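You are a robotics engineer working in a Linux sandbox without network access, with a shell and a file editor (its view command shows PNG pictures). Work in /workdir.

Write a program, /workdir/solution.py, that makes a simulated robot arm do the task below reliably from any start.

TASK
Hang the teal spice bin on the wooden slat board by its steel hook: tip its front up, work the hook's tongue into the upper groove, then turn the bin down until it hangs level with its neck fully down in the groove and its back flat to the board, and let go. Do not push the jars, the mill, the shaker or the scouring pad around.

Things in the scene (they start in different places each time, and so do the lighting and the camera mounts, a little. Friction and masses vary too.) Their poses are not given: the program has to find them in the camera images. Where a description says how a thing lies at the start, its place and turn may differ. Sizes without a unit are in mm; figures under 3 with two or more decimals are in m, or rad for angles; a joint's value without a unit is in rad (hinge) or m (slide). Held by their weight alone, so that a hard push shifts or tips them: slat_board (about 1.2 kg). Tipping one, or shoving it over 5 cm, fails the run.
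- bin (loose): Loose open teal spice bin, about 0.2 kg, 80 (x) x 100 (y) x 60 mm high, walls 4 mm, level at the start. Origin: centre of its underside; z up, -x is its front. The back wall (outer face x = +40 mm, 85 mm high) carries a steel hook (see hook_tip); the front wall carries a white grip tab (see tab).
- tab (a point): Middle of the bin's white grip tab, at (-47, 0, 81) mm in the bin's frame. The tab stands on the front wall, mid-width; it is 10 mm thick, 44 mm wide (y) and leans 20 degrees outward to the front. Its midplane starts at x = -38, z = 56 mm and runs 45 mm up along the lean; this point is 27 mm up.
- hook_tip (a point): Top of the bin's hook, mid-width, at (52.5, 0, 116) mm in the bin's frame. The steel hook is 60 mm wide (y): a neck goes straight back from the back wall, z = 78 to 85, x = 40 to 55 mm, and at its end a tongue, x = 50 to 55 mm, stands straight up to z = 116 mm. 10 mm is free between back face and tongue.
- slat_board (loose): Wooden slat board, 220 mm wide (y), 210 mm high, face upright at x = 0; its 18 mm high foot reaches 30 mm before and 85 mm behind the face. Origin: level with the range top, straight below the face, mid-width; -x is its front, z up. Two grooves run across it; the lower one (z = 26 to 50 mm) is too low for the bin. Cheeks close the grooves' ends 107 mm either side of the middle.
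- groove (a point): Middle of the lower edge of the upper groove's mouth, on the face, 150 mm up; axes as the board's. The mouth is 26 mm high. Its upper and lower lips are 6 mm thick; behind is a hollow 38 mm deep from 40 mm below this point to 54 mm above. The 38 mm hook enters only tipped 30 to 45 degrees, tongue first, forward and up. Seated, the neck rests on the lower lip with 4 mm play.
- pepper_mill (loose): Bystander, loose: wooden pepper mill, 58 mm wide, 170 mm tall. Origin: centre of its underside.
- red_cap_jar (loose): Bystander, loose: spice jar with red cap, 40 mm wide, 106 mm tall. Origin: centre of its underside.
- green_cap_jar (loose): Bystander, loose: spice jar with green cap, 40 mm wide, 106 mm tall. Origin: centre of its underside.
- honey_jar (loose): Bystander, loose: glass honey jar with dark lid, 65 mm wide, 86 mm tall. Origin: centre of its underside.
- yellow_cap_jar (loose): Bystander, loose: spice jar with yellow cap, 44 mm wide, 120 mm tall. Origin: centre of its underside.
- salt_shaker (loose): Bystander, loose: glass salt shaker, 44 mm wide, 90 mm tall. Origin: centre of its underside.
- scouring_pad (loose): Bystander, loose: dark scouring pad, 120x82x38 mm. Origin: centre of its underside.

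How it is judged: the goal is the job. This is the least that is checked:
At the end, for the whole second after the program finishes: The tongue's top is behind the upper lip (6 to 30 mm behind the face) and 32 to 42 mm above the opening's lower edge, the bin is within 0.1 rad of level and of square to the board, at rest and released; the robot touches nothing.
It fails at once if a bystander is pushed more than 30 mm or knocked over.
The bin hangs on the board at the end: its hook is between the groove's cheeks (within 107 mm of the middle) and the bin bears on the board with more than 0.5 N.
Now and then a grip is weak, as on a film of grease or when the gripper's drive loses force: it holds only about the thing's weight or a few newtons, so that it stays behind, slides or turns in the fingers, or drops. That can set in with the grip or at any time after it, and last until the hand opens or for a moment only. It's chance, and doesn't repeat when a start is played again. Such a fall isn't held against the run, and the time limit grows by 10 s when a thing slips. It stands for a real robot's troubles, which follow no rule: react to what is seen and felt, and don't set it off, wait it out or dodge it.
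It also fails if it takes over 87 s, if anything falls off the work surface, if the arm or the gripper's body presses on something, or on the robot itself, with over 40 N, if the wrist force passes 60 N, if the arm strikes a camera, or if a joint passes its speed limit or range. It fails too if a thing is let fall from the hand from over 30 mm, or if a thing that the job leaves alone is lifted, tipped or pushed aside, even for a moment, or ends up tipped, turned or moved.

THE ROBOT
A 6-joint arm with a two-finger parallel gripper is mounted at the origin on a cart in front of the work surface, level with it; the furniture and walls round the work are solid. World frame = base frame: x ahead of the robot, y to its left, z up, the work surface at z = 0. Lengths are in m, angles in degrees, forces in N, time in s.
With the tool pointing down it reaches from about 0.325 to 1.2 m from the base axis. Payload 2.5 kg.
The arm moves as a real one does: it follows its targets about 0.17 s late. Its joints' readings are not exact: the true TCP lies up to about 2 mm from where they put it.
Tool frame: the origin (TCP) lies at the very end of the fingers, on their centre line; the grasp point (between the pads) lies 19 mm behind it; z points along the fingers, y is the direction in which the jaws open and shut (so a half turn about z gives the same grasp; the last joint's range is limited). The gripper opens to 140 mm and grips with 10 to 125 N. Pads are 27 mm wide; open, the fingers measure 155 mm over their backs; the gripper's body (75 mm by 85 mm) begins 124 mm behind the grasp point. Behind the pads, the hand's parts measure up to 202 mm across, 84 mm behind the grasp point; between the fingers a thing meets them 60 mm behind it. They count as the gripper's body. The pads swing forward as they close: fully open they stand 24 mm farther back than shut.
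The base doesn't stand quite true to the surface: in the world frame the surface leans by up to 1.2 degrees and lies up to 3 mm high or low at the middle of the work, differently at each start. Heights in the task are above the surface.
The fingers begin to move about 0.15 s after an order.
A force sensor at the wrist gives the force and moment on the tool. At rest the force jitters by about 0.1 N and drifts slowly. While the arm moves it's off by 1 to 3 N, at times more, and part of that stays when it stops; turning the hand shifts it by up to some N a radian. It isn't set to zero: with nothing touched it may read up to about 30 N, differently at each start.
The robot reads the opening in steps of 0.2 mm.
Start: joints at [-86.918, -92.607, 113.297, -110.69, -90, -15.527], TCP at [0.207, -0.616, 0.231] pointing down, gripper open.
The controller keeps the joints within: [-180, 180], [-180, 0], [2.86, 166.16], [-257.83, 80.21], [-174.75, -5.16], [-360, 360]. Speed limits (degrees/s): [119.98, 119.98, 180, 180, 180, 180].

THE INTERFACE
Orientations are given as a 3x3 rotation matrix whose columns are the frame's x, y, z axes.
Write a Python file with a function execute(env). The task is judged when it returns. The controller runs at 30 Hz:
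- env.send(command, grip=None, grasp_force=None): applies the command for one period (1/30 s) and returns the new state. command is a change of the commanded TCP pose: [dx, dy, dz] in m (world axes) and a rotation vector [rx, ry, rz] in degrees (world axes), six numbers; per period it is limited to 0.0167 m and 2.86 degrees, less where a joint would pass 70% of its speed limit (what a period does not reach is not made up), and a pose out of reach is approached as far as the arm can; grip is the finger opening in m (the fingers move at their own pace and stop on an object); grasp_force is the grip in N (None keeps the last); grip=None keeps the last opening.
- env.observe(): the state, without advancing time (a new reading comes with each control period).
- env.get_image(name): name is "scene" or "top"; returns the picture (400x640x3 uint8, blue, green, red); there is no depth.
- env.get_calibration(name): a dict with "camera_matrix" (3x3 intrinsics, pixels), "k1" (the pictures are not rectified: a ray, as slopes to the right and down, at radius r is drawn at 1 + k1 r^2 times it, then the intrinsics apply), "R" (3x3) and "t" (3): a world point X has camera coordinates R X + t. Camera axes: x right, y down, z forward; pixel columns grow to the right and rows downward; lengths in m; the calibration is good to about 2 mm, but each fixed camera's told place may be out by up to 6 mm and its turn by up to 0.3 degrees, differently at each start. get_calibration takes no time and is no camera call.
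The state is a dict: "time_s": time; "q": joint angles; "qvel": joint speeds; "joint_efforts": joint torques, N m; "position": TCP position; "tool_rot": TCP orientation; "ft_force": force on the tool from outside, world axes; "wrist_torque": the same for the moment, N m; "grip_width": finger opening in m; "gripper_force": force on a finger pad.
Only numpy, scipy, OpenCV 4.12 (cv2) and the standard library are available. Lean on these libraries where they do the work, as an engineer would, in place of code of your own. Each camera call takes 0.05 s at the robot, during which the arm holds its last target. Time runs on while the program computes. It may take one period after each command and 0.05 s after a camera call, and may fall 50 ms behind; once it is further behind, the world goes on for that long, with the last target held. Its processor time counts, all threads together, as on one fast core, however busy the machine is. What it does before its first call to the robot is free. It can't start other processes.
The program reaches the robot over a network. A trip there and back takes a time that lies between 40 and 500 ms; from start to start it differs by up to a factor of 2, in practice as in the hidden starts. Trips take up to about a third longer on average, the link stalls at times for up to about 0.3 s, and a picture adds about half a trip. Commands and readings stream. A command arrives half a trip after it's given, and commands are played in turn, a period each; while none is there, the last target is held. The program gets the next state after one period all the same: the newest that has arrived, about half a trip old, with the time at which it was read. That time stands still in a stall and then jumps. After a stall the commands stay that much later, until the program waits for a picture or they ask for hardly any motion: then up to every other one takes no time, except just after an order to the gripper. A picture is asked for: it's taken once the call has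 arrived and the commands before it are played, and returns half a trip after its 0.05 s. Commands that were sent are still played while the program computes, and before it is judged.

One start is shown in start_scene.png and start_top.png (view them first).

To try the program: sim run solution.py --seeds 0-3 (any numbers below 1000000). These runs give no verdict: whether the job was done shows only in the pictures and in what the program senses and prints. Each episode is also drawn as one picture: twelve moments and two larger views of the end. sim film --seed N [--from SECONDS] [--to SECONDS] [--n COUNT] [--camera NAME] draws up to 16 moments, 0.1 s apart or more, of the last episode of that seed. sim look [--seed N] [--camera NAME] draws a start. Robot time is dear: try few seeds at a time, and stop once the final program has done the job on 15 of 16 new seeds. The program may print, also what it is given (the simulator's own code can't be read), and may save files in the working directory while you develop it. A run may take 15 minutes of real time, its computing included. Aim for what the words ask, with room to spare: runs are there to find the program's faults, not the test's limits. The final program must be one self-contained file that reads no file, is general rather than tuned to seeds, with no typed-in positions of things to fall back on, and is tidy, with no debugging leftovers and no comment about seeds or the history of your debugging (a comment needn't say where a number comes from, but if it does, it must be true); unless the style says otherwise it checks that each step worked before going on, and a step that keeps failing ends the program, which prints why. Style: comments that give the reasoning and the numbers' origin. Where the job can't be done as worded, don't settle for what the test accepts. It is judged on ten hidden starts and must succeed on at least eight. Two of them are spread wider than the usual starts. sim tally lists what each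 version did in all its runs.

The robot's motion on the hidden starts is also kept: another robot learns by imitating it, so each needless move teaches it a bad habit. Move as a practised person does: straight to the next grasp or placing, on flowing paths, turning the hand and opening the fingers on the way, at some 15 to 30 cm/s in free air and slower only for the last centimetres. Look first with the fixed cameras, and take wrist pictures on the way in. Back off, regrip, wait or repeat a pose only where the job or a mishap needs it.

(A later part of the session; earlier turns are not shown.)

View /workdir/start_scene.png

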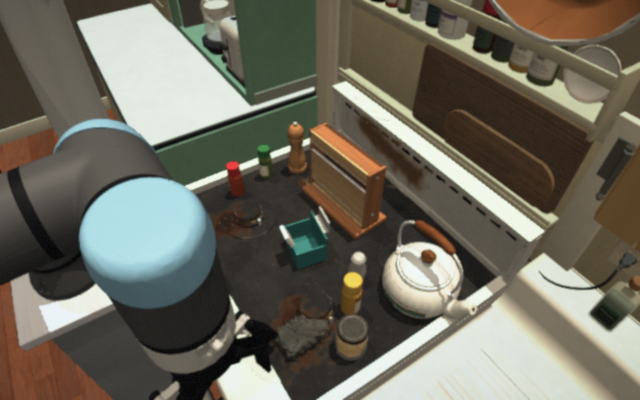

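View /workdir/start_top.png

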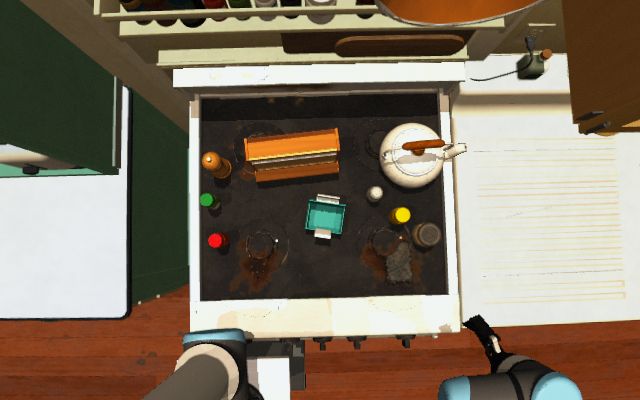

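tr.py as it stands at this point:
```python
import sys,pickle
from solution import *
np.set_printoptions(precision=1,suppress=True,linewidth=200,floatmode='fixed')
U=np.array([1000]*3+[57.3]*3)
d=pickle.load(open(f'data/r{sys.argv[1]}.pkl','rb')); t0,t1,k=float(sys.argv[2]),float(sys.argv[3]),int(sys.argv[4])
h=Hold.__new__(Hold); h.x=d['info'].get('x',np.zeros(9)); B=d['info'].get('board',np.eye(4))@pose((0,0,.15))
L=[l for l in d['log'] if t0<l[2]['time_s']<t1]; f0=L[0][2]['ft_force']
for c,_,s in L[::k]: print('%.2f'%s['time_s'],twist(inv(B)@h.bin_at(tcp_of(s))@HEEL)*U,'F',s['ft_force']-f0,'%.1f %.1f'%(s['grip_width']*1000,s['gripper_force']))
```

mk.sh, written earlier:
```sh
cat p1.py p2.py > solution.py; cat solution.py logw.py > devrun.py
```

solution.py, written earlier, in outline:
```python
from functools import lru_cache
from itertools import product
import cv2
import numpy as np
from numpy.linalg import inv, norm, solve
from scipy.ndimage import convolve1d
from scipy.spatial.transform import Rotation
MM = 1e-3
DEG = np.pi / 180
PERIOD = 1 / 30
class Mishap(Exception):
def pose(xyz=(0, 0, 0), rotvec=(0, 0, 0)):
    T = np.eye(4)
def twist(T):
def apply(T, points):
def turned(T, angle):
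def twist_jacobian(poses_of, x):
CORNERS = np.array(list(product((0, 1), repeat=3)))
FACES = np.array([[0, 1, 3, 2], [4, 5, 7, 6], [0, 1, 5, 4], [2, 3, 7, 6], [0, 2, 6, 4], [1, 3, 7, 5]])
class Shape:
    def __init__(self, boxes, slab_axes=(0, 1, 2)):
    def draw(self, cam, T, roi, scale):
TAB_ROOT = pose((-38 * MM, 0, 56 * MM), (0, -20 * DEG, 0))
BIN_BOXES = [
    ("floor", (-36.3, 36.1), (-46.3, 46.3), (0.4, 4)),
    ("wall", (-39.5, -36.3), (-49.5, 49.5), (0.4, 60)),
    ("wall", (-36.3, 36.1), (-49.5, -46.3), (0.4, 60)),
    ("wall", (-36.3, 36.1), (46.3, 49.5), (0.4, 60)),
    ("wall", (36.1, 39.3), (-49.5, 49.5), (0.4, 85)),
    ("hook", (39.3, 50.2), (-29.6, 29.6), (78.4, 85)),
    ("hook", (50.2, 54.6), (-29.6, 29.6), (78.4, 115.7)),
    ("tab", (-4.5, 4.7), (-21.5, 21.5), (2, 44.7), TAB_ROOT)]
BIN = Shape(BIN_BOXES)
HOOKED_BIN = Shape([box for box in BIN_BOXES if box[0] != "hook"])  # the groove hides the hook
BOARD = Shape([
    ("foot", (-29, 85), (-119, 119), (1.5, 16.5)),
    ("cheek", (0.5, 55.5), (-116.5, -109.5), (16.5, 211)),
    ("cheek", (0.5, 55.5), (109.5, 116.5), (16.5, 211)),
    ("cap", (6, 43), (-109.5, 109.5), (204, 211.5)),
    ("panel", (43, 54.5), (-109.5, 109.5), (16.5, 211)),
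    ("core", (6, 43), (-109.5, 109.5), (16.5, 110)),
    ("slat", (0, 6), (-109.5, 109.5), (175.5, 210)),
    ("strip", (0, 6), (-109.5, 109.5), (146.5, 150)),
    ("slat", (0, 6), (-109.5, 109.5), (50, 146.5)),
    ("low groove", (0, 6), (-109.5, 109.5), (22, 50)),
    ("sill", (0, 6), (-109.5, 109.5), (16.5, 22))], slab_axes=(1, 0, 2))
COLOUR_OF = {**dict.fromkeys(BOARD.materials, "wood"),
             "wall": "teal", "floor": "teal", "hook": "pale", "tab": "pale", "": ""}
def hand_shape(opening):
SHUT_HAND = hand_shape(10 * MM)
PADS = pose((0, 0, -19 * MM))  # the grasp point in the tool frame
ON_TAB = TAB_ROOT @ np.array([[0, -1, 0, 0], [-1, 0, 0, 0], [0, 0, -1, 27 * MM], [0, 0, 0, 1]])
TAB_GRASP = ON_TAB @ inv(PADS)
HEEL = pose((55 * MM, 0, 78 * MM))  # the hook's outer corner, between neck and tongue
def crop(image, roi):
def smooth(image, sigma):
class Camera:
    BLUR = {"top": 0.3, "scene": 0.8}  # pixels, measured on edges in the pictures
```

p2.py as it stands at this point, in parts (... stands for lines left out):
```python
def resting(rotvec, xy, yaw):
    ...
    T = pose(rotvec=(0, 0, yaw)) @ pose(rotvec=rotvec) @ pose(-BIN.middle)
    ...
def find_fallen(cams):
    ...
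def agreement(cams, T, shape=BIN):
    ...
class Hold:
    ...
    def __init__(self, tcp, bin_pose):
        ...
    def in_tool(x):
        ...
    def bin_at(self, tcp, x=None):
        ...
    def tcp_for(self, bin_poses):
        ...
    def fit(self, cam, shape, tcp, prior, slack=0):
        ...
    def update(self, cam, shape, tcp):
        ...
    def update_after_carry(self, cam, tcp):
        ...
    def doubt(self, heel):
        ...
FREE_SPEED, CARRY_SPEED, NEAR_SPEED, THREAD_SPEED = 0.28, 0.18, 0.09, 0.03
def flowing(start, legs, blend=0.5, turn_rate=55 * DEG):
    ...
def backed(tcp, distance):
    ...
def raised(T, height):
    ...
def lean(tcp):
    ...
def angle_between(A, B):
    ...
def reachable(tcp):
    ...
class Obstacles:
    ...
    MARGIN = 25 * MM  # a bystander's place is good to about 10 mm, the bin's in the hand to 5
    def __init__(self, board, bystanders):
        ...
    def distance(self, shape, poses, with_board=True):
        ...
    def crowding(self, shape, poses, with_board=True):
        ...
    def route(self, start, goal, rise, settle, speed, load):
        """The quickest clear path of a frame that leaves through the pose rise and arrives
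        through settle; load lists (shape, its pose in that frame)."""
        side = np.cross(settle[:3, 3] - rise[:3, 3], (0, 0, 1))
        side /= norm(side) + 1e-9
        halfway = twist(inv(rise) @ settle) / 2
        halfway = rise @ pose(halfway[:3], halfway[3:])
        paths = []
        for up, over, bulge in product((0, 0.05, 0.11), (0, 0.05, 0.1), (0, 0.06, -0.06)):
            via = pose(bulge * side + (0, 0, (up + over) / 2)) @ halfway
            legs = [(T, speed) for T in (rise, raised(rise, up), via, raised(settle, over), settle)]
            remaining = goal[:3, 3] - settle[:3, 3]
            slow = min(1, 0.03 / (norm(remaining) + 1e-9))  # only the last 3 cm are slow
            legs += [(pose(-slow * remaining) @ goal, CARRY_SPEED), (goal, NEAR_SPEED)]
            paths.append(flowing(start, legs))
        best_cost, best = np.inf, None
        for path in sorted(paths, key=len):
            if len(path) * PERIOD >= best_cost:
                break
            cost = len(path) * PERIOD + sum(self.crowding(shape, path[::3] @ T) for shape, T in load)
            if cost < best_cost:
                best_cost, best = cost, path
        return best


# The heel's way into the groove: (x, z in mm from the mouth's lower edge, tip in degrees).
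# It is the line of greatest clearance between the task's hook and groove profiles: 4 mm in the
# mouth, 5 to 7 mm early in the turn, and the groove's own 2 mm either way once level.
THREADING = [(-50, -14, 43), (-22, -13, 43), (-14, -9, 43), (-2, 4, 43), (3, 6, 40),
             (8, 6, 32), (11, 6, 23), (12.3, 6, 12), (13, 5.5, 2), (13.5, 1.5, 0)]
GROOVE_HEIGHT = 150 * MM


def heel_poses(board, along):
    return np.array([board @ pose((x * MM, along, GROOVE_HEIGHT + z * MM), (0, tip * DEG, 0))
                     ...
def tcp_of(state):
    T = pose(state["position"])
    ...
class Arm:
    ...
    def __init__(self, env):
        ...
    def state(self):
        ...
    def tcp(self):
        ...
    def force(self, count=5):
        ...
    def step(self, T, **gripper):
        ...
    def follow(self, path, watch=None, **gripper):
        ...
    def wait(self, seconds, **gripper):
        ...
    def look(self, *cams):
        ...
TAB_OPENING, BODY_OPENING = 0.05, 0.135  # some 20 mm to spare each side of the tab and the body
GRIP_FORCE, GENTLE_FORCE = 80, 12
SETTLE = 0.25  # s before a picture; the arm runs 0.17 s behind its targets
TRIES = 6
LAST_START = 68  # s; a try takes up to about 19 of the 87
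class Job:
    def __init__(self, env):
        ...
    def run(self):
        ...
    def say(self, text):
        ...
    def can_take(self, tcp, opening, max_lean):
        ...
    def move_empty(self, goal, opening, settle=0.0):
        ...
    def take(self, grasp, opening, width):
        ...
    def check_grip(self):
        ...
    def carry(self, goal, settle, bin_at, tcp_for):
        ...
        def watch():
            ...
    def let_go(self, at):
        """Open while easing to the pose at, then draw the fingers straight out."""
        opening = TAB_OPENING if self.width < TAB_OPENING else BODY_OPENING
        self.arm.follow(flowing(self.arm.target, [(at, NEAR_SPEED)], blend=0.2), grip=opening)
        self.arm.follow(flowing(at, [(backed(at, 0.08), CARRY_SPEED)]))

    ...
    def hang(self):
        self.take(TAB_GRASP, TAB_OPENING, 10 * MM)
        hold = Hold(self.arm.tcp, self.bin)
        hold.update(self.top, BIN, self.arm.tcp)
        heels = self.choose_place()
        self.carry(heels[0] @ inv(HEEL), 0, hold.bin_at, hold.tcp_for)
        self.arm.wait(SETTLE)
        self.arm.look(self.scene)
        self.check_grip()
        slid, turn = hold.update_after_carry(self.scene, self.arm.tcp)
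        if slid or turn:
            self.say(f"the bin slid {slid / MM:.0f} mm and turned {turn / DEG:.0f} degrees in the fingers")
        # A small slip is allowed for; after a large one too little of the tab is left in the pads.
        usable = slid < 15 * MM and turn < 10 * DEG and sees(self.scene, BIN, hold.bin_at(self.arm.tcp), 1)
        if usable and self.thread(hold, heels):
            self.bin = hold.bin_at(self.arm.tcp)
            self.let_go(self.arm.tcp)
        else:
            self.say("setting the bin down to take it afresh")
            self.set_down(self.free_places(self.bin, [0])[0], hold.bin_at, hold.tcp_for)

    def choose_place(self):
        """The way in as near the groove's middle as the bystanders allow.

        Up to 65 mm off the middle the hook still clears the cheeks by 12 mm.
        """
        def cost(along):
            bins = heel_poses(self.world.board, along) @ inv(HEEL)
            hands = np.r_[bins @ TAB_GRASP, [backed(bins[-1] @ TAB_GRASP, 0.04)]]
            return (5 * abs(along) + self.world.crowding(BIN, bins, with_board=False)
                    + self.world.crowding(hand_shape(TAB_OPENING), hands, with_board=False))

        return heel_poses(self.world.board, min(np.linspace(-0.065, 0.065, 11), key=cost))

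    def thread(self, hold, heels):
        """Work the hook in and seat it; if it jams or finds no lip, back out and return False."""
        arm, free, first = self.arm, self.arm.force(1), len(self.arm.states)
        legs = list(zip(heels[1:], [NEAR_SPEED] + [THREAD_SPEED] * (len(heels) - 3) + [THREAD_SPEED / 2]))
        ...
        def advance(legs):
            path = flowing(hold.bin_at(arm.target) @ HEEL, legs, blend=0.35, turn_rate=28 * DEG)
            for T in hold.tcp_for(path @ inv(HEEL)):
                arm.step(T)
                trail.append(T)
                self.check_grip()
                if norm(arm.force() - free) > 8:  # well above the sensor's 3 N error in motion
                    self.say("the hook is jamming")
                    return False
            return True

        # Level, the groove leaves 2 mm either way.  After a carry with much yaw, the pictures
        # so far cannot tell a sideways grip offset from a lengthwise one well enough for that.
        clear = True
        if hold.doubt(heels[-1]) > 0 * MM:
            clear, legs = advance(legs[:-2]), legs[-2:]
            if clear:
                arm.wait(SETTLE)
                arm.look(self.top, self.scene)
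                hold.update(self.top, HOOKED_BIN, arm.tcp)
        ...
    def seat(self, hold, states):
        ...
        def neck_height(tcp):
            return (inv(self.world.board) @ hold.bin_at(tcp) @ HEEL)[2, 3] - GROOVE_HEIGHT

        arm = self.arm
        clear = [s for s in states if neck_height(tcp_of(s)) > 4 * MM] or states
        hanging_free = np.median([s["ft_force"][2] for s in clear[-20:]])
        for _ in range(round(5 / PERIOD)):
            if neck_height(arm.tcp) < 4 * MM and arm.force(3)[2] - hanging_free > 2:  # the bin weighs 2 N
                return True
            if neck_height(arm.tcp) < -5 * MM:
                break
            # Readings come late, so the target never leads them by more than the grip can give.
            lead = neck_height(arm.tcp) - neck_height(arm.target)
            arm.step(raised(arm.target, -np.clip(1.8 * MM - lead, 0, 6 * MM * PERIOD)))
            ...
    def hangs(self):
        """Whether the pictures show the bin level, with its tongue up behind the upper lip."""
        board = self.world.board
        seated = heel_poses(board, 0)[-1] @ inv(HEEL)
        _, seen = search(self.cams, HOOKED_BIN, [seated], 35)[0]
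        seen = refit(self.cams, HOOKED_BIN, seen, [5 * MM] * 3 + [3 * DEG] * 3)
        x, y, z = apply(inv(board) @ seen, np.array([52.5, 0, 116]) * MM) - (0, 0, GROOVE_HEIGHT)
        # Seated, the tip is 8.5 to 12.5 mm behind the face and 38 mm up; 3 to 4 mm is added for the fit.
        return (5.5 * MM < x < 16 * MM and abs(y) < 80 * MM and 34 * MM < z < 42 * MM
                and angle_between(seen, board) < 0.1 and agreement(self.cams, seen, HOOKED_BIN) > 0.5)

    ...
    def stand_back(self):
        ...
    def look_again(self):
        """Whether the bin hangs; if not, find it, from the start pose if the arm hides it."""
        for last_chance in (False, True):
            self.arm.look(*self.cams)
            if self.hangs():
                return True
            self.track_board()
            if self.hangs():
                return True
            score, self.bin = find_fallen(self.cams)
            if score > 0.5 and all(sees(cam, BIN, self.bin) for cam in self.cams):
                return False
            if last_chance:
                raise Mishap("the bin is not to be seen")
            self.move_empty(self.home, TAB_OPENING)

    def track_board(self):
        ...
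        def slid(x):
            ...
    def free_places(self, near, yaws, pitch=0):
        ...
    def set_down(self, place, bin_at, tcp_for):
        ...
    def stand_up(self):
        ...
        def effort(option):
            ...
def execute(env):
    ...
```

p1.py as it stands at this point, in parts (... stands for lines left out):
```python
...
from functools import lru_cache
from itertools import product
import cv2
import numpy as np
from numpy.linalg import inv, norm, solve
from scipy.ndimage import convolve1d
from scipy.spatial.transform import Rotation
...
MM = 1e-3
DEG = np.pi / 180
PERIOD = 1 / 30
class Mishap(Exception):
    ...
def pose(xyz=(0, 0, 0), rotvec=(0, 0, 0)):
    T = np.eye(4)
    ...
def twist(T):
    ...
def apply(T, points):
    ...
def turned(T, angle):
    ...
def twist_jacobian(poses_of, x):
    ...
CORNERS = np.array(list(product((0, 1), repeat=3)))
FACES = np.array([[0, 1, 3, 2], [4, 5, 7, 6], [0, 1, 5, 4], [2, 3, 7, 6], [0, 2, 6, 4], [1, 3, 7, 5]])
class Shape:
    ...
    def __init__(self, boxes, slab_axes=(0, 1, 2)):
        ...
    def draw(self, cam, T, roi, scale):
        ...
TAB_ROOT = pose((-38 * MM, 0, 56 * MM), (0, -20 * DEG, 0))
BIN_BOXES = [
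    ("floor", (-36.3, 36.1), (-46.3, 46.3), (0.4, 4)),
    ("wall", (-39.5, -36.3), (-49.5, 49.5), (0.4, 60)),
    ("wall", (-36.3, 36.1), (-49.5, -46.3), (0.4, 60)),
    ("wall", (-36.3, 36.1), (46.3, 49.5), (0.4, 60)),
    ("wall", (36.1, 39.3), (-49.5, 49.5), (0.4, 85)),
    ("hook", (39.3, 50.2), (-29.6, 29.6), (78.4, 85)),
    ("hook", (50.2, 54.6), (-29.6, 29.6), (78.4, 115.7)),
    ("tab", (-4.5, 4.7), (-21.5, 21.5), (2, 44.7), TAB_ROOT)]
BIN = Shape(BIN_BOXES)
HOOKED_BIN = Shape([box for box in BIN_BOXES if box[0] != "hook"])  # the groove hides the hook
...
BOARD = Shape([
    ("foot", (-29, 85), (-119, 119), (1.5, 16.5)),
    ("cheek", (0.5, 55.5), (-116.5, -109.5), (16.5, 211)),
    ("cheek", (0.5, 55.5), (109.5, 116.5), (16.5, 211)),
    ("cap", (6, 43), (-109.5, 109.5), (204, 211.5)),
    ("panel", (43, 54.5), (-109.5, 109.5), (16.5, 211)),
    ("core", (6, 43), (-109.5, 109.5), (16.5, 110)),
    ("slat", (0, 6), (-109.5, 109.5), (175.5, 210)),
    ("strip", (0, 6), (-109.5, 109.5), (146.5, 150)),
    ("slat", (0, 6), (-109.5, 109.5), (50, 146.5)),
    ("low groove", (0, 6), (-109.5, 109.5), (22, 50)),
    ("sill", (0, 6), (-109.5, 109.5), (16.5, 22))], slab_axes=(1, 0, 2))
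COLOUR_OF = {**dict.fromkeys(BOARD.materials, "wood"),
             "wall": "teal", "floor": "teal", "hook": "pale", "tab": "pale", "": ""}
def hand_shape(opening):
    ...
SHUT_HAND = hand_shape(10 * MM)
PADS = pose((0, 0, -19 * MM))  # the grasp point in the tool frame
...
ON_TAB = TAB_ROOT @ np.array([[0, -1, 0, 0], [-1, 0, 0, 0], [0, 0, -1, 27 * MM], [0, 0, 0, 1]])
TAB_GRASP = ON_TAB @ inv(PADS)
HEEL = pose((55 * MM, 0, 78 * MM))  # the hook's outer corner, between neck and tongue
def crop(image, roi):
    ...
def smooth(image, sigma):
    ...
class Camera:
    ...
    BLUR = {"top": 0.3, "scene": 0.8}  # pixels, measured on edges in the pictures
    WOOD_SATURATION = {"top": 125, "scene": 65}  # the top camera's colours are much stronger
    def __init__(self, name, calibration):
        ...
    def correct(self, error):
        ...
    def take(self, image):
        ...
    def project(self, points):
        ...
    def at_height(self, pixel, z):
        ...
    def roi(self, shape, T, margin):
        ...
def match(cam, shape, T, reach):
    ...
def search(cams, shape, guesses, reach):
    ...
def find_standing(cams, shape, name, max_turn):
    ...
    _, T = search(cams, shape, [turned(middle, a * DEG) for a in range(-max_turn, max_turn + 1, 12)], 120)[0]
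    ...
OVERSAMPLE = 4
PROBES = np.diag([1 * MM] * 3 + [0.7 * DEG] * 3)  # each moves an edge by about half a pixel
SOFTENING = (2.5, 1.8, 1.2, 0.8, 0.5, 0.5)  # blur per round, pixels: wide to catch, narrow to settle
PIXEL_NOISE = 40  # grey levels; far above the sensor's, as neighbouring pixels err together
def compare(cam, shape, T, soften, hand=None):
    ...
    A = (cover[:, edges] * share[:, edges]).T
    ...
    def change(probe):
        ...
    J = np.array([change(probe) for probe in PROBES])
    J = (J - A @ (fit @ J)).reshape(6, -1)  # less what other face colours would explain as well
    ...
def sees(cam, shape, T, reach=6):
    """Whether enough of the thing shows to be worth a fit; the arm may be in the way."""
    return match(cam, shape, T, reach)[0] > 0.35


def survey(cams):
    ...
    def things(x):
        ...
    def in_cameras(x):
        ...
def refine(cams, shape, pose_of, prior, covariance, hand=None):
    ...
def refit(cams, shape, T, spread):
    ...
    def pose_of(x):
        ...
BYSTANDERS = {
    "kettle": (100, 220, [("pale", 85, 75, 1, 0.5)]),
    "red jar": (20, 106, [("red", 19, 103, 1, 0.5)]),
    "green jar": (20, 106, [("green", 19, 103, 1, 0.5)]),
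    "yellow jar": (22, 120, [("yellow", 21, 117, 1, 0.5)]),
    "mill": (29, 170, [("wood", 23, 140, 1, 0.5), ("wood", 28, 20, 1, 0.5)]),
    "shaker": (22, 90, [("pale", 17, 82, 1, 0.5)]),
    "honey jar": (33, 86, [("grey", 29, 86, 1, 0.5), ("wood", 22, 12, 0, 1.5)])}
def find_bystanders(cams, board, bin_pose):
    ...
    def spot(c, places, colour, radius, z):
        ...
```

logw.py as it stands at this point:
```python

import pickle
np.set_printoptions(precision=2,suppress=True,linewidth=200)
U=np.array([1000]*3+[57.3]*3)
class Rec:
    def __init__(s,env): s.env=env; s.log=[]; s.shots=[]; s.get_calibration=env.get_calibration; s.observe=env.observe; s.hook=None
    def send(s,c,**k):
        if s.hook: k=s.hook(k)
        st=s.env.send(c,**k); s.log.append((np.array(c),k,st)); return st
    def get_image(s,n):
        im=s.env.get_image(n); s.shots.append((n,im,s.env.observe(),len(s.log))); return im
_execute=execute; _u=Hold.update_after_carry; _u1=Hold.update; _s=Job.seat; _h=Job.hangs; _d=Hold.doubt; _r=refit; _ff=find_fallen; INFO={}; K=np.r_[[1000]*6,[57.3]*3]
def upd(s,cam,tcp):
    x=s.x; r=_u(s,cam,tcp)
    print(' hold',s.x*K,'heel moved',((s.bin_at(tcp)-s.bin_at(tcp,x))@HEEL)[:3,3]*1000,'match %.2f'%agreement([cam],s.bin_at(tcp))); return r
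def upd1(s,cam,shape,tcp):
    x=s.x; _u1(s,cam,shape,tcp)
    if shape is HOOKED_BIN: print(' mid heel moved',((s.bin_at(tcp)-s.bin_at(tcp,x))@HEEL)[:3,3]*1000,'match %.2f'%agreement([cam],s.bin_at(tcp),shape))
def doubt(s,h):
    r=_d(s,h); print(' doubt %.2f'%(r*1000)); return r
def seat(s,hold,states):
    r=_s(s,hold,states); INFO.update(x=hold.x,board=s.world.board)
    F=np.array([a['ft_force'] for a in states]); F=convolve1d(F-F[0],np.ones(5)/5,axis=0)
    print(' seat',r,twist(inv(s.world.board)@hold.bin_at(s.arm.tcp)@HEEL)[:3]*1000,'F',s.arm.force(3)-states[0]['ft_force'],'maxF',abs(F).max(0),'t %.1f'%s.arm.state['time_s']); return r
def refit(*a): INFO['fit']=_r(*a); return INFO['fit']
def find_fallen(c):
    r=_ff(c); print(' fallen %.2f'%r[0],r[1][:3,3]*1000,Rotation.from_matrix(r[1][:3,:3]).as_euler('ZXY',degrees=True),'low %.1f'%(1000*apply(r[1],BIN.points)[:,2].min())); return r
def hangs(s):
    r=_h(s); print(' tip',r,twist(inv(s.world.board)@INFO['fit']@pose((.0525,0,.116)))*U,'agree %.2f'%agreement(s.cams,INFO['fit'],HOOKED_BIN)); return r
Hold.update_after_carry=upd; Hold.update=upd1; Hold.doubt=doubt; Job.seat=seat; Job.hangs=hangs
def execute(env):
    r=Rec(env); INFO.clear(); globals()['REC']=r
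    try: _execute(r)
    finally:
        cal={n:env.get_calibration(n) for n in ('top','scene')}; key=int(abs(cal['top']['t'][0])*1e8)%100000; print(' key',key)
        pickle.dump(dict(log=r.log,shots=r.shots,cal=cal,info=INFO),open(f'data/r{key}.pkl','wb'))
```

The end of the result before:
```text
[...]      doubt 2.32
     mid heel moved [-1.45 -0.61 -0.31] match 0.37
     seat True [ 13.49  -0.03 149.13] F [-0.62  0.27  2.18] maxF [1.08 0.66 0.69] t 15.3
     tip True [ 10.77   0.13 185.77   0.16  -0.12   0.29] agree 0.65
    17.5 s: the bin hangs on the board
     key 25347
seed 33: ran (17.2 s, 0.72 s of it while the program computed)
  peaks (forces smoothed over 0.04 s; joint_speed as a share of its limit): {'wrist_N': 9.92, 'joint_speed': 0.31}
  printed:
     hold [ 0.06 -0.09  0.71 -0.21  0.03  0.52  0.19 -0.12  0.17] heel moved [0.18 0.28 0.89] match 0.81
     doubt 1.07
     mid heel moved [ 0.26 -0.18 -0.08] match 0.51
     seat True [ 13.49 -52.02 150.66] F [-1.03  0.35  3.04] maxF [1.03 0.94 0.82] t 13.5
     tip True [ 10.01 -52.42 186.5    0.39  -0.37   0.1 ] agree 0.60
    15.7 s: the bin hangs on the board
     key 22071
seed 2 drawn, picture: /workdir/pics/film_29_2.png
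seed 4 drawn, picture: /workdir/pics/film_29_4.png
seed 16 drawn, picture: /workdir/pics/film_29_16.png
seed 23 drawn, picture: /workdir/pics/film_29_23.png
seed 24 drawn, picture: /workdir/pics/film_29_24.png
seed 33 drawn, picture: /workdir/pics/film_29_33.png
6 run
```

```bash
cd /workdir; sim film --seed 4 --from 4 --to 19 --n 16 --camera scene; cat > t7.py <<'E'
from solution import *
import pickle,copy
np.set_printoptions(precision=2,suppress=True,linewidth=200)
T=[]
for k in (38143,33165,38338,47655,25347,22071):
    d=pickle.load(open(f'data/r{k}.pkl','rb')); cams=[Camera(n,d['cal'][n]) for n in ('top','scene')]; C=dict(zip(('top','scene'),cams))
    def use(i):
        n,im,s,_=d['shots'][i]; C[n].take(im); return tcp_of(s)
    use(0);use(1); B,b=survey(cams); G=use(2); h=Hold(G,b); h.update(cams[0],BIN,G); m=match(cams[0],BIN,h.bin_at(G),6)[0]; h.update_after_carry(cams[1],use(3)); use(4); G=use(5)
    print(k,'grasp match %.2f'%m,[(twist(inv(h.bin_at(G)@HEEL)@h.bin_at(G,h.fit(c,HOOKED_BIN,G,h.x)[0])@HEEL)[:3]*1000,round(match(c,HOOKED_BIN,h.bin_at(G),6)[0],2)) for c in cams])
    T.append(np.vstack([cv2.resize(cv2.getRectSubPix(d['shots'][i][1],(100,100),tuple(C[d['shots'][i][0]].project(h.bin_at(G)[:3,3]+(0,0,.06)))),None,fx=3.2,fy=3.2) for i in (4,5,6,7)]))
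cv2.imwrite('a.png',np.hstack(T))
E
python3 t7.py; python3 tr.py 38143 14.6 18 2
```

View /workdir/a.png

View /workdir/pics/film_29_4.png

```text
picture: /workdir/pics/part_0_4.png
38143 grasp match 0.75 [(array([ 2.12, -0.49, -0.08]), np.float32(0.5)), (array([0.88, 0.42, 0.69]), np.float32(0.77))]
33165 grasp match 0.44 [(array([-0.46,  0.54, -0.6 ]), np.float32(0.4)), (array([-0.35, -0.27, -0.78]), np.float32(0.72))]
38338 grasp match 0.63 [(array([ 0.05,  0.26, -0.57]), np.float32(0.44)), (array([-0.39,  0.12,  0.42]), np.float32(0.76))]
47655 grasp match 0.63 [(array([ 0.91, -0.09,  0.24]), np.float32(0.42)), (array([0.44, 0.13, 0.91]), np.float32(0.68))]
25347 grasp match 0.32 [(array([-1.37, -0.61, -0.58]), np.float32(0.4)), (array([-2.49,  0.6 , -0.37]), np.float32(0.79))]
22071 grasp match 0.74 [(array([ 0.28, -0.16, -0.02]), np.float32(0.51)), (array([-0.06, -0.49, -0.4 ]), np.float32(0.75))]
14.63 [13.1 -0.0  4.3  0.1  3.0 -0.0] F [0.0 0.0 0.0] 7.8 79.4
14.70 [13.0  0.0  3.7  0.0  2.1 -0.0] F [ 0.7 -0.3  0.1] 7.8 79.4
14.72 [13.0  0.1  3.5  0.0  1.9 -0.0] F [ 0.7 -0.1 -0.3] 7.8 79.4
14.78 [13.1  0.1  2.9  0.0  1.3 -0.0] F [ 0.3 -0.1 -0.1] 7.8 79.4
14.86 [13.2  0.1  2.2  0.0  0.7 -0.0] F [ 0.7 -0.2 -0.5] 7.8 79.4
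14.93 [13.2  0.1  1.6  0.0  0.4 -0.0] F [ 0.2 -0.2 -0.4] 7.8 79.4
15.03 [13.3  0.1  1.3  0.0  0.1 -0.0] F [ 0.7 -0.5 -0.2] 7.8 79.4
15.09 [13.3  0.1  1.3  0.0  0.1 -0.0] F [ 0.5 -0.1 -0.2] 7.8 79.4
15.16 [13.3  0.1  1.3  0.0  0.0 -0.0] F [ 0.6 -0.1 -0.1] 7.8 79.4
15.20 [13.3  0.1  1.3  0.0  0.0 -0.0] F [ 0.8 -0.1 -0.2] 7.8 79.4
15.27 [13.3  0.1  1.3  0.0  0.0 -0.0] F [ 0.7 -0.3 -0.1] 7.8 79.4
15.32 [13.4  0.1  1.3  0.0  0.0 -0.0] F [ 0.8 -0.2 -0.1] 7.8 79.4
15.39 [13.3  0.1  1.2  0.0  0.0 -0.0] F [ 0.7 -0.3 -0.0] 7.8 79.4
15.50 [13.4  0.1  0.9  0.0  0.0 -0.0] F [ 0.7 -0.1  0.0] 7.8 79.4
15.57 [13.4  0.1  0.6  0.0  0.0 -0.0] F [ 0.7 -0.1  0.1] 7.8 79.4
15.63 [13.3  0.0  0.2  0.0  0.0 -0.0] F [ 0.7 -0.2 -0.1] 7.8 79.4
15.70 [13.3  0.0 -0.2  0.0  0.0 -0.0] F [ 0.9 -0.2 -0.0] 7.8 79.4
15.77 [13.3  0.1 -0.5  0.0  0.0 -0.0] F [ 0.8 -0.1 -0.0] 7.8 79.4
15.83 [13.3  0.1 -0.6  0.0  0.0 -0.0] F [ 0.8 -0.2 -0.1] 7.8 79.4
15.88 [13.3  0.1 -0.6  0.0  0.0 -0.0] F [ 0.8 -0.2  0.1] 7.8 79.4
15.95 [13.3  0.0 -0.6  0.0  0.0 -0.0] F [ 0.7 -0.3  0.2] 7.8 79.4
16.02 [13.3  0.0 -0.7  0.0  0.0 -0.0] F [ 0.6 -0.3  0.7] 7.8 79.4
16.09 [13.4  0.0 -0.8  0.0  0.0 -0.0] F [ 0.4 -0.0  1.1] 7.8 79.5
16.16 [13.4 -0.1 -1.0 -0.0  0.0 -0.0] F [-1.0 -0.4  2.5] 7.8 79.7
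16.23 [13.4 -0.2 -1.1 -0.0 -0.0 -0.0] F [-4.2 -0.1  7.8] 7.8 80.4
16.29 [13.5 -0.3 -1.2 -0.0 -0.0 -0.0] F [-4.6  0.2  9.1] 7.8 80.6
16.35 [13.6 -0.3 -1.4 -0.0 -0.0  0.0] F [-4.8  0.2 10.4] 7.8 80.7
16.43 [13.7 -0.4 -1.5 -0.1 -0.0  0.0] F [-5.2  0.2 11.4] 7.8 80.8
16.50 [13.7 -0.4 -1.6 -0.1 -0.0  0.0] F [-5.4  0.4 12.2] 7.8 80.8
16.57 [13.8 -0.4 -1.6 -0.1 -0.1  0.0] F [-5.5  0.4 12.4] 7.8 80.9
16.63 [13.8 -0.4 -1.6 -0.1 -0.1  0.0] F [-5.7  0.6 12.5] 7.8 80.8
16.68 [13.8 -0.5 -1.7 -0.1 -0.1  0.0] F [-5.8  0.4 12.7] 7.8 80.9
16.75 [13.8 -0.5 -1.7 -0.1 -0.1  0.0] F [-5.8  0.4 13.4] 7.8 80.9
16.79 [13.8 -0.5 -1.7 -0.1 -0.1  0.0] F [4.1 0.8 5.7] 10.1 10.7
16.79 [13.8 -0.5 -1.7 -0.1 -0.1  0.0] F [4.1 0.8 5.7] 10.1 10.7
16.95 [13.4 -0.1 -1.9 -0.0  0.0 -0.0] F [ 0.9 -0.5  1.5] 48.1 0.0
17.02 [13.4 -0.1 -1.5 -0.0 -0.0 -0.0] F [ 1.1 -0.4  1.4] 49.9 0.0
17.08 [13.3 -0.1 -1.2 -0.0  0.0 -0.0] F [ 0.9 -0.0  1.2] 49.9 0.0
17.13 [13.2 -0.1 -0.8 -0.0  0.0 -0.0] F [ 0.7 -0.3  1.0] 49.9 0.0
17.20 [13.0 -0.1 -0.1 -0.0  0.0 -0.0] F [ 0.8 -0.4  1.2] 49.9 0.0
17.28 [12.4 -0.1  1.2  0.0  0.0 -0.0] F [ 1.2 -0.2  1.0] 49.9 0.0
17.37 [11.0 -0.1  4.8  0.0  0.0 -0.0] F [1.4 0.8 0.4] 49.9 0.0
17.43 [ 9.0 -0.1 10.2  0.0  0.0 -0.0] F [ 1.1 -0.1 -0.0] 49.9 0.0
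```

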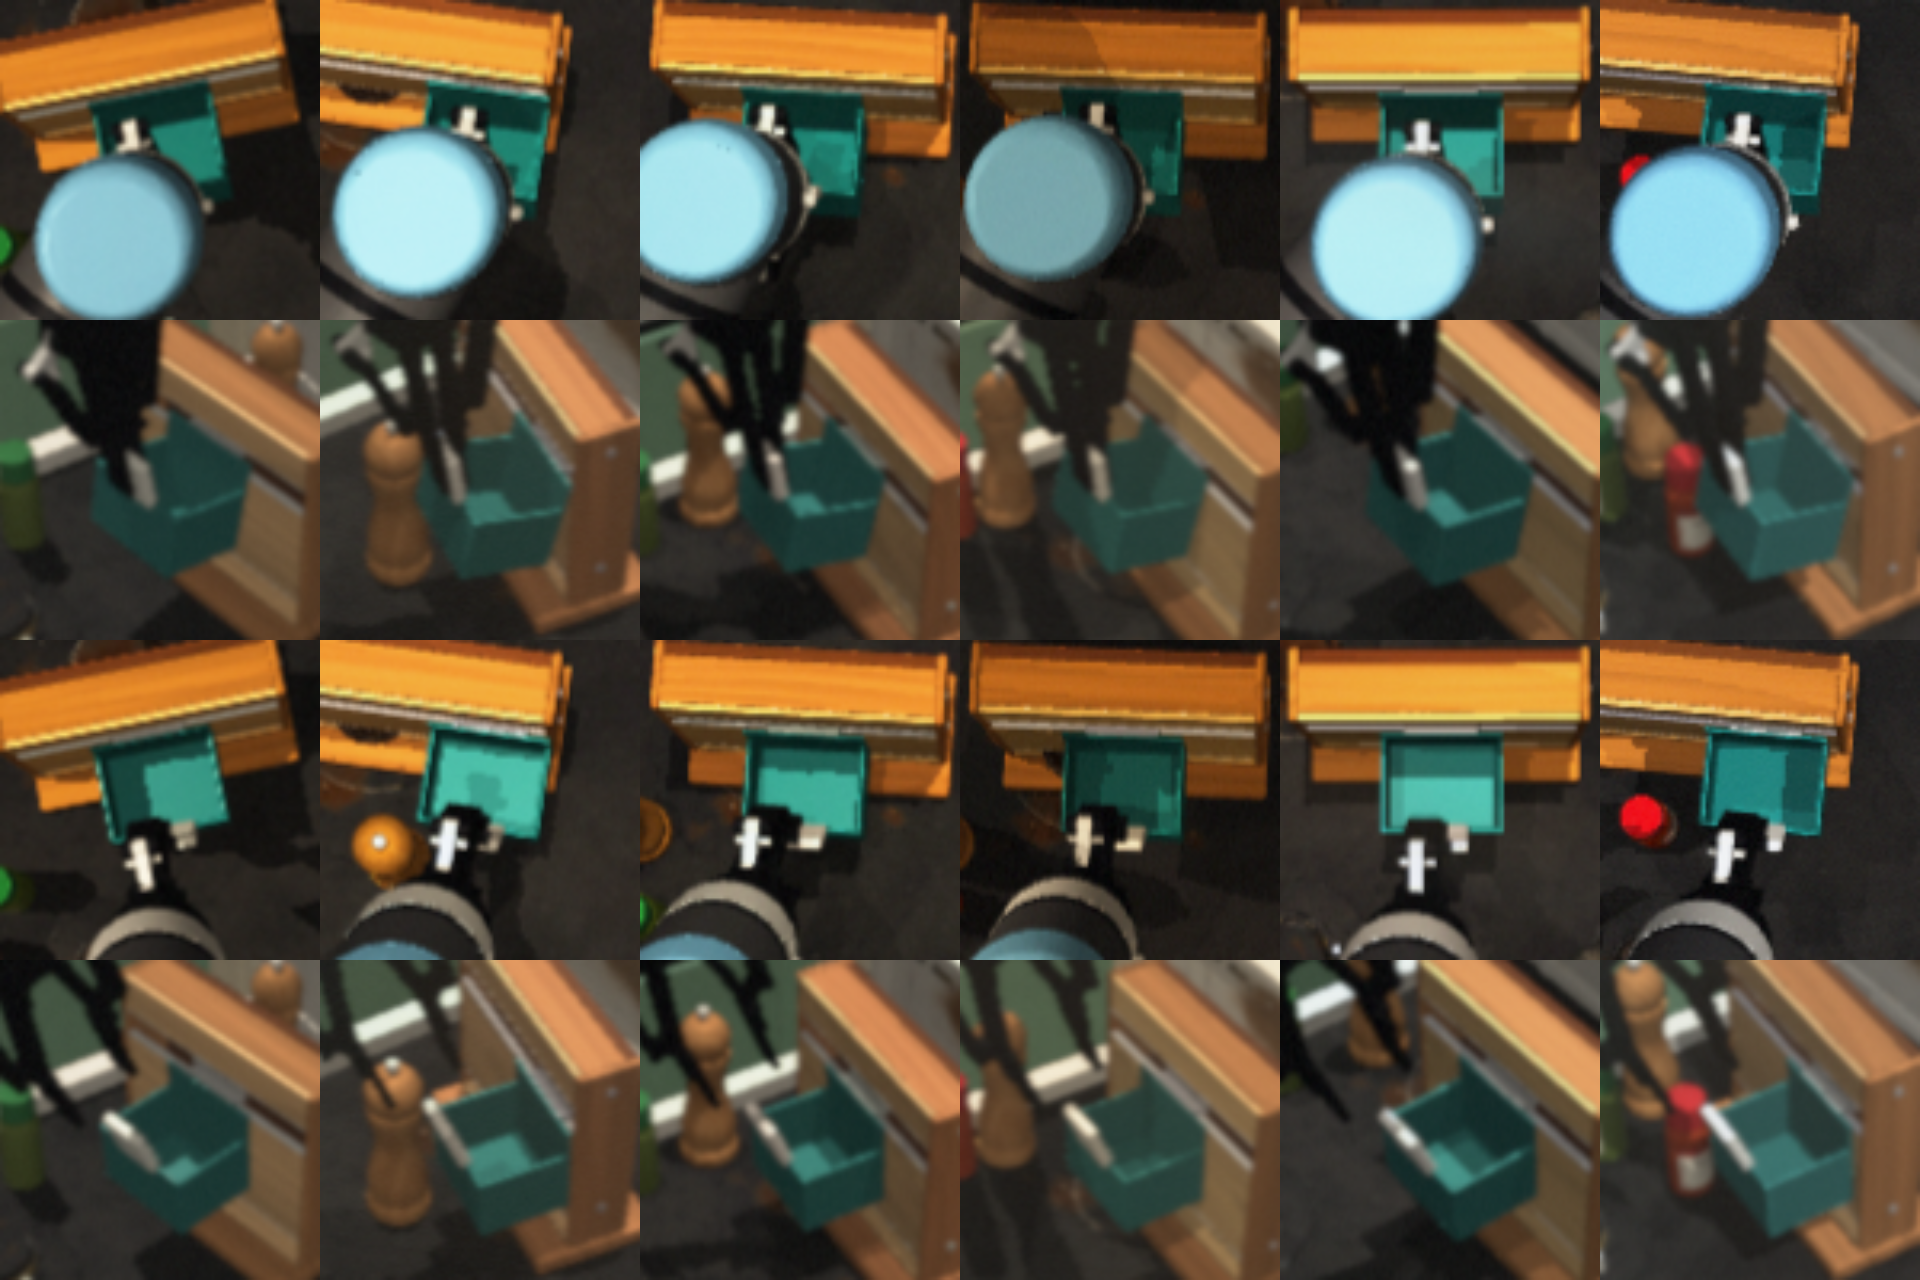

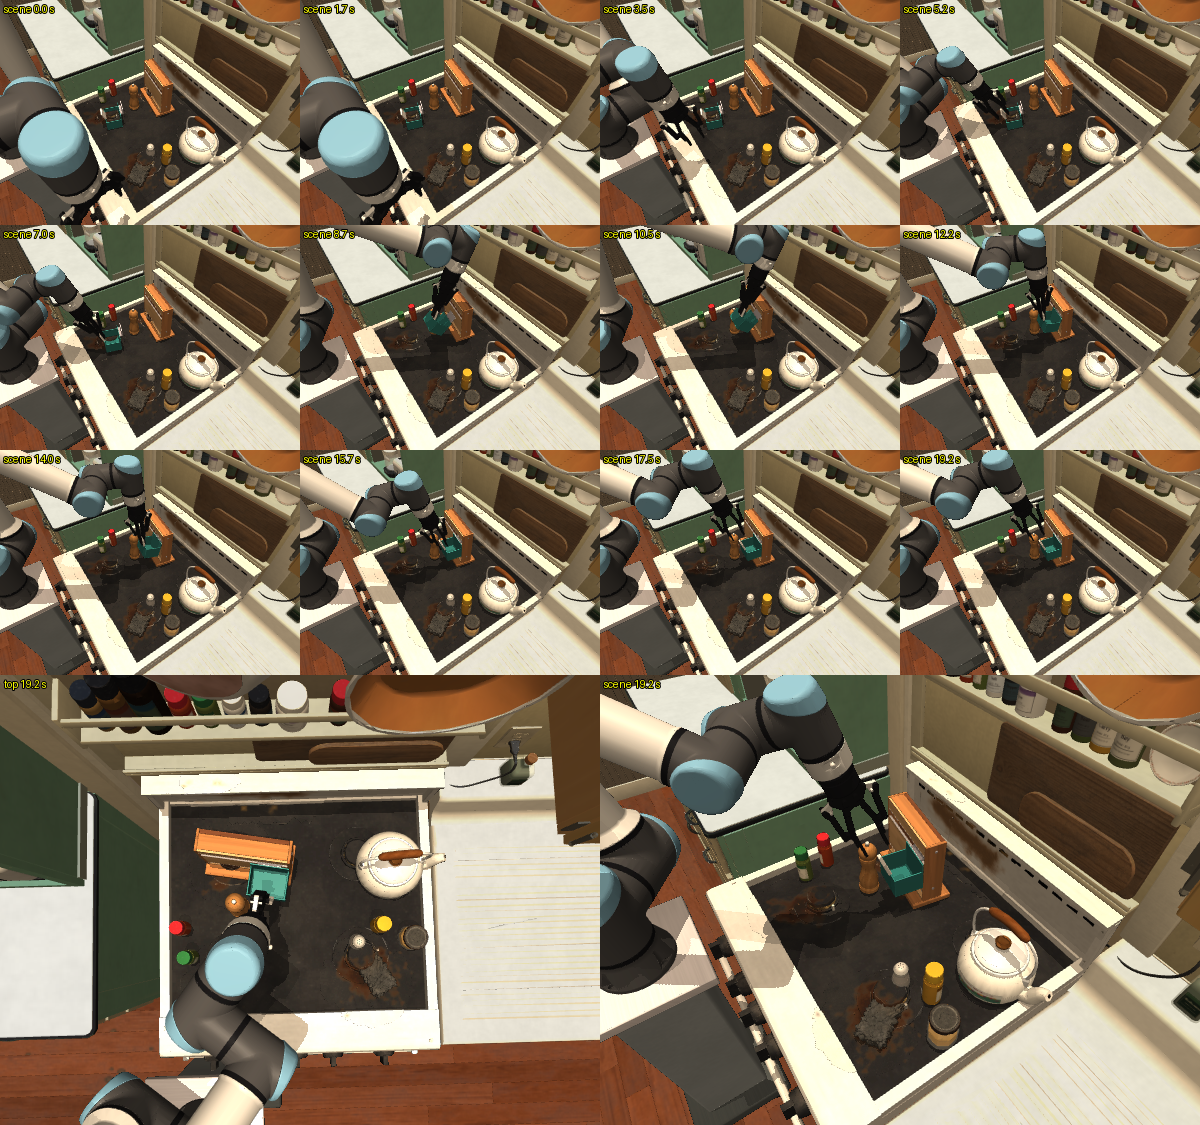

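```bash
cd /workdir; python3 - <<'E'
s=open('p2.py').read()
s=s.replace("> 0 * MM:","> 1.5 * MM:").replace("arm.look(self.top, self.scene)\n                hold.update(self.top,","arm.look(self.scene)\n                hold.update(self.scene,")
s=s.replace("(13.5, 1.5, 0)]","(14.2, 1.2, 0)]").replace("1.8 * MM - lead","1.5 * MM - lead")
s=s.replace('''        """Open while easing to the pose at, then draw the fingers straight out."""''','''        """Ease to the pose at, so that nothing springs; open, and draw the fingers straight out."""''')
s=s.replace("[(at, NEAR_SPEED)], blend=0.2), grip=opening)\n","[(at, NEAR_SPEED)], blend=0.07))\n        self.arm.wait(0.13, grip=opening)\n")
s=s.replace("3 to 4 mm is added for the fit","5 mm is added for the fit").replace("5.5 * MM < x < 16 * MM and abs(y) < 80 * MM and 34 * MM < z < 42 * MM","3.5 * MM < x < 17.5 * MM and abs(y) < 82 * MM and 33 * MM < z < 43 * MM").replace("HOOKED_BIN) > 0.5)","HOOKED_BIN) > 0.4)").replace("if score > 0.5 and all","if score > 0.45 and all")
s=s.replace("Up to 65 mm off the middle the hook still clears the cheeks by 12 mm.","Up to 72 mm off the middle the hook still clears the cheeks by 5 mm.").replace("np.linspace(-0.065, 0.065, 11)","np.linspace(-0.072, 0.072, 13)")
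open('p2.py','w').write(s)
s=open('p1.py').read()
s=s.replace("reach)[0] > 0.35","reach)[0] > 0.27")
open('p1.py','w').write(s)
s=open('logw.py').read()
s=s.replace("    try: _execute(r)","    if DROP: r.hook=dropper(r)\n    try: _execute(r)")
s+='''
DROP=None
def dropper(r):
    st=dict(n=0)
    def hook(k):
        if len(r.shots)>=DROP[0]:
            st['n']+=1
            if st['n']==DROP[1]: return dict(grip=0.014)
            if st['n']==DROP[1]+DROP[2]: return dict(grip=0)
        return k
    return hook
'''
open('logw.py','w').write(s)
E
cat > by.py <<'E'
from solution import *
import pickle,sys
np.set_printoptions(precision=1,suppress=True,linewidth=200)
for k in sys.argv[1:]:
    d=pickle.load(open(f'data/r{k}.pkl','rb')); cams=[Camera(n,d['cal'][n]) for n in ('top','scene')]
    for c,s in zip(cams,d['shots']): c.take(s[1])
    B,b=survey(cams); O=find_bystanders(cams,B,b); out=[]
    for n,(x,y,r,h) in list(zip(BYSTANDERS,O))[1:]+[('board',(*apply(B,(.03,-.1,0))[:2],0,.22))]:
        res=[]
        for c in cams:
            a=c.image; z=[s[1] for s in d['shots'] if s[0]==c.name][-1]; p=tuple(c.project(np.array([x,y,h-.015])))
            A,Z=(cv2.resize(cv2.getRectSubPix(i,(w,w),p),None,fx=5,fy=5,interpolation=cv2.INTER_CUBIC) for i,w in ((a,24),(z,44)))
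            _,v,_,at=cv2.minMaxLoc(cv2.matchTemplate(Z,A,cv2.TM_CCOEFF_NORMED)); res.append((v,norm(np.array(at)-50)/5*2.6))
        out.append('%s %.1f%s'%(n[:5],max(res)[1],'' if max(res)[0]>.9 else '?'))
    print(k,'moved mm:',', '.join(out),'| mill in board',apply(inv(B),(*O[4,:2],0))[:2]*1000)
E
cat > drop.sh <<'E'
(cat devrun.py; echo "DROP=($2)") > droprun.py; sim run droprun.py --seeds $1
E
sh mk.sh; python3 by.py 38143 33165 38338 47655 25347 22071
sh drop.sh 5 3,14,10; sh drop.sh 6 4,2,10; sh drop.sh 7 4,26,10
```

```text
38143 moved mm: red j 0.0, green 0.5, yello 0.0, mill 0.0, shake 0.7, honey 0.0, board 0.7 | mill in board [155.3  78.6]
33165 moved mm: red j 0.0, green 0.0, yello 0.0, mill 4.7, shake 0.0, honey 0.0, board 1.0 | mill in board [-106.6   11.5]
38338 moved mm: red j 0.0, green 0.0, yello 0.0, mill 0.0, shake 0.0, honey 0.0, board 0.0 | mill in board [-72.5 162.5]
47655 moved mm: red j 0.5, green 0.5, yello 1.2, mill 0.0, shake 1.9, honey 0.0, board 0.0 | mill in board [-83.5 169.4]
25347 moved mm: red j 0.0, green 0.5, yello 0.0, mill 0.0, shake 0.0, honey 0.0, board 0.0 | mill in board [ 37.8 249.6]
22071 moved mm: red j 0.7, green 2.1, yello 0.0, mill 0.0, shake 0.0, honey 0.0, board 0.5 | mill in board [-58.4 173.8]
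seed 5: ran (25.67 s, 2.17 s of it while the program computed)
  peaks (forces smoothed over 0.04 s; joint_speed as a share of its limit): {'wrist_N': 3.42, 'joint_speed': 0.43}
  printed:
    6.7 s: the bin is not in the fingers
     tip False [ 98.84 -80.26 190.77   0.    -0.    -0.  ] agree 0.04
     tip False [ 98.83 -80.26 190.77   0.     0.     0.  ] agree 0.04
     fallen 0.85 [ 478.7 -291.    -0.4] [-30.76   0.71   0.26] low -0.8
     hold [ 0.27 -0.74  0.84 -0.59 -0.06  1.21 -0.06  0.64 -0.13] heel moved [-1.03  0.37 -0.34] match 0.83
     doubt 1.48
     seat True [ 14.19  -0.02 149.71] F [-1.5   0.33  2.4 ] maxF [1.24 0.88 0.72] t 21.6
     tip True [  8.43   0.1  188.92  -0.17  -1.98   0.06] agree 0.64
    24.1 s: the bin hangs on the board
     key 94483
seed 5 drawn, picture: /workdir/pics/film_30_5.png
1 run
seed 6: ran (30.04 s, 3.6 s of it while the program computed)
  peaks (forces smoothed over 0.04 s; joint_speed as a share of its limit): {'wrist_N': 9.58, 'joint_speed': 0.34}
  printed:
     hold [ 0.65 -0.47 -0.74  0.29  0.02 -0.98  0.08 -0.86 -0.31] heel moved [1.03 0.1  0.4 ] match 0.82
     doubt 0.81
    10.1 s: the bin is not in the fingers
     tip False [ 99.66 -85.7  190.66   0.     0.    -0.  ] agree -0.00
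     tip False [ 99.65 -85.7  190.66   0.     0.    -0.  ] agree -0.00
     fallen 0.83 [ 519.79 -263.11    2.01] [-21.1   -0.39   1.7 ] low 0.9
     hold [-1.29 -0.78 -0.59 -0.74 -0.28  2.74  0.42  0.38 -0.15] heel moved [-2.12 -0.09 -2.84] match 0.83
     doubt 1.24
     seat True [ 13.26   0.12 152.56] F [-3.05 -0.08  2.58] maxF [0.98 0.73 0.7 ] t 25.6
     tip True [ 10.4    1.13 186.95   0.86   1.1    1.94] agree 0.51
    28.4 s: the bin hangs on the board
     key 35509
seed 6 drawn, picture: /workdir/pics/film_31_6.png
1 run
seed 7: stopped at 15.34 s: the force at the wrist passed 60 N (15.34 s, 2.99 s of it while the program computed)
  peaks (forces smoothed over 0.04 s; joint_speed as a share of its limit): {'wrist_N': 61.31, 'joint_speed': 0.44}
  printed:
    8.2 s: the bin is not in the fingers
     tip False [-75.19  91.25 188.33   2.04  -5.41   7.75] agree 0.38
     tip False [-75.42  90.39 187.93   2.97  -5.82   7.88] agree 0.38
     fallen 0.79 [ 559.74 -113.73    0.6 ] [ 8.41  0.74 -0.23] low 0.2
seed 7 drawn, picture: /workdir/pics/film_32_7.png
1 run
```

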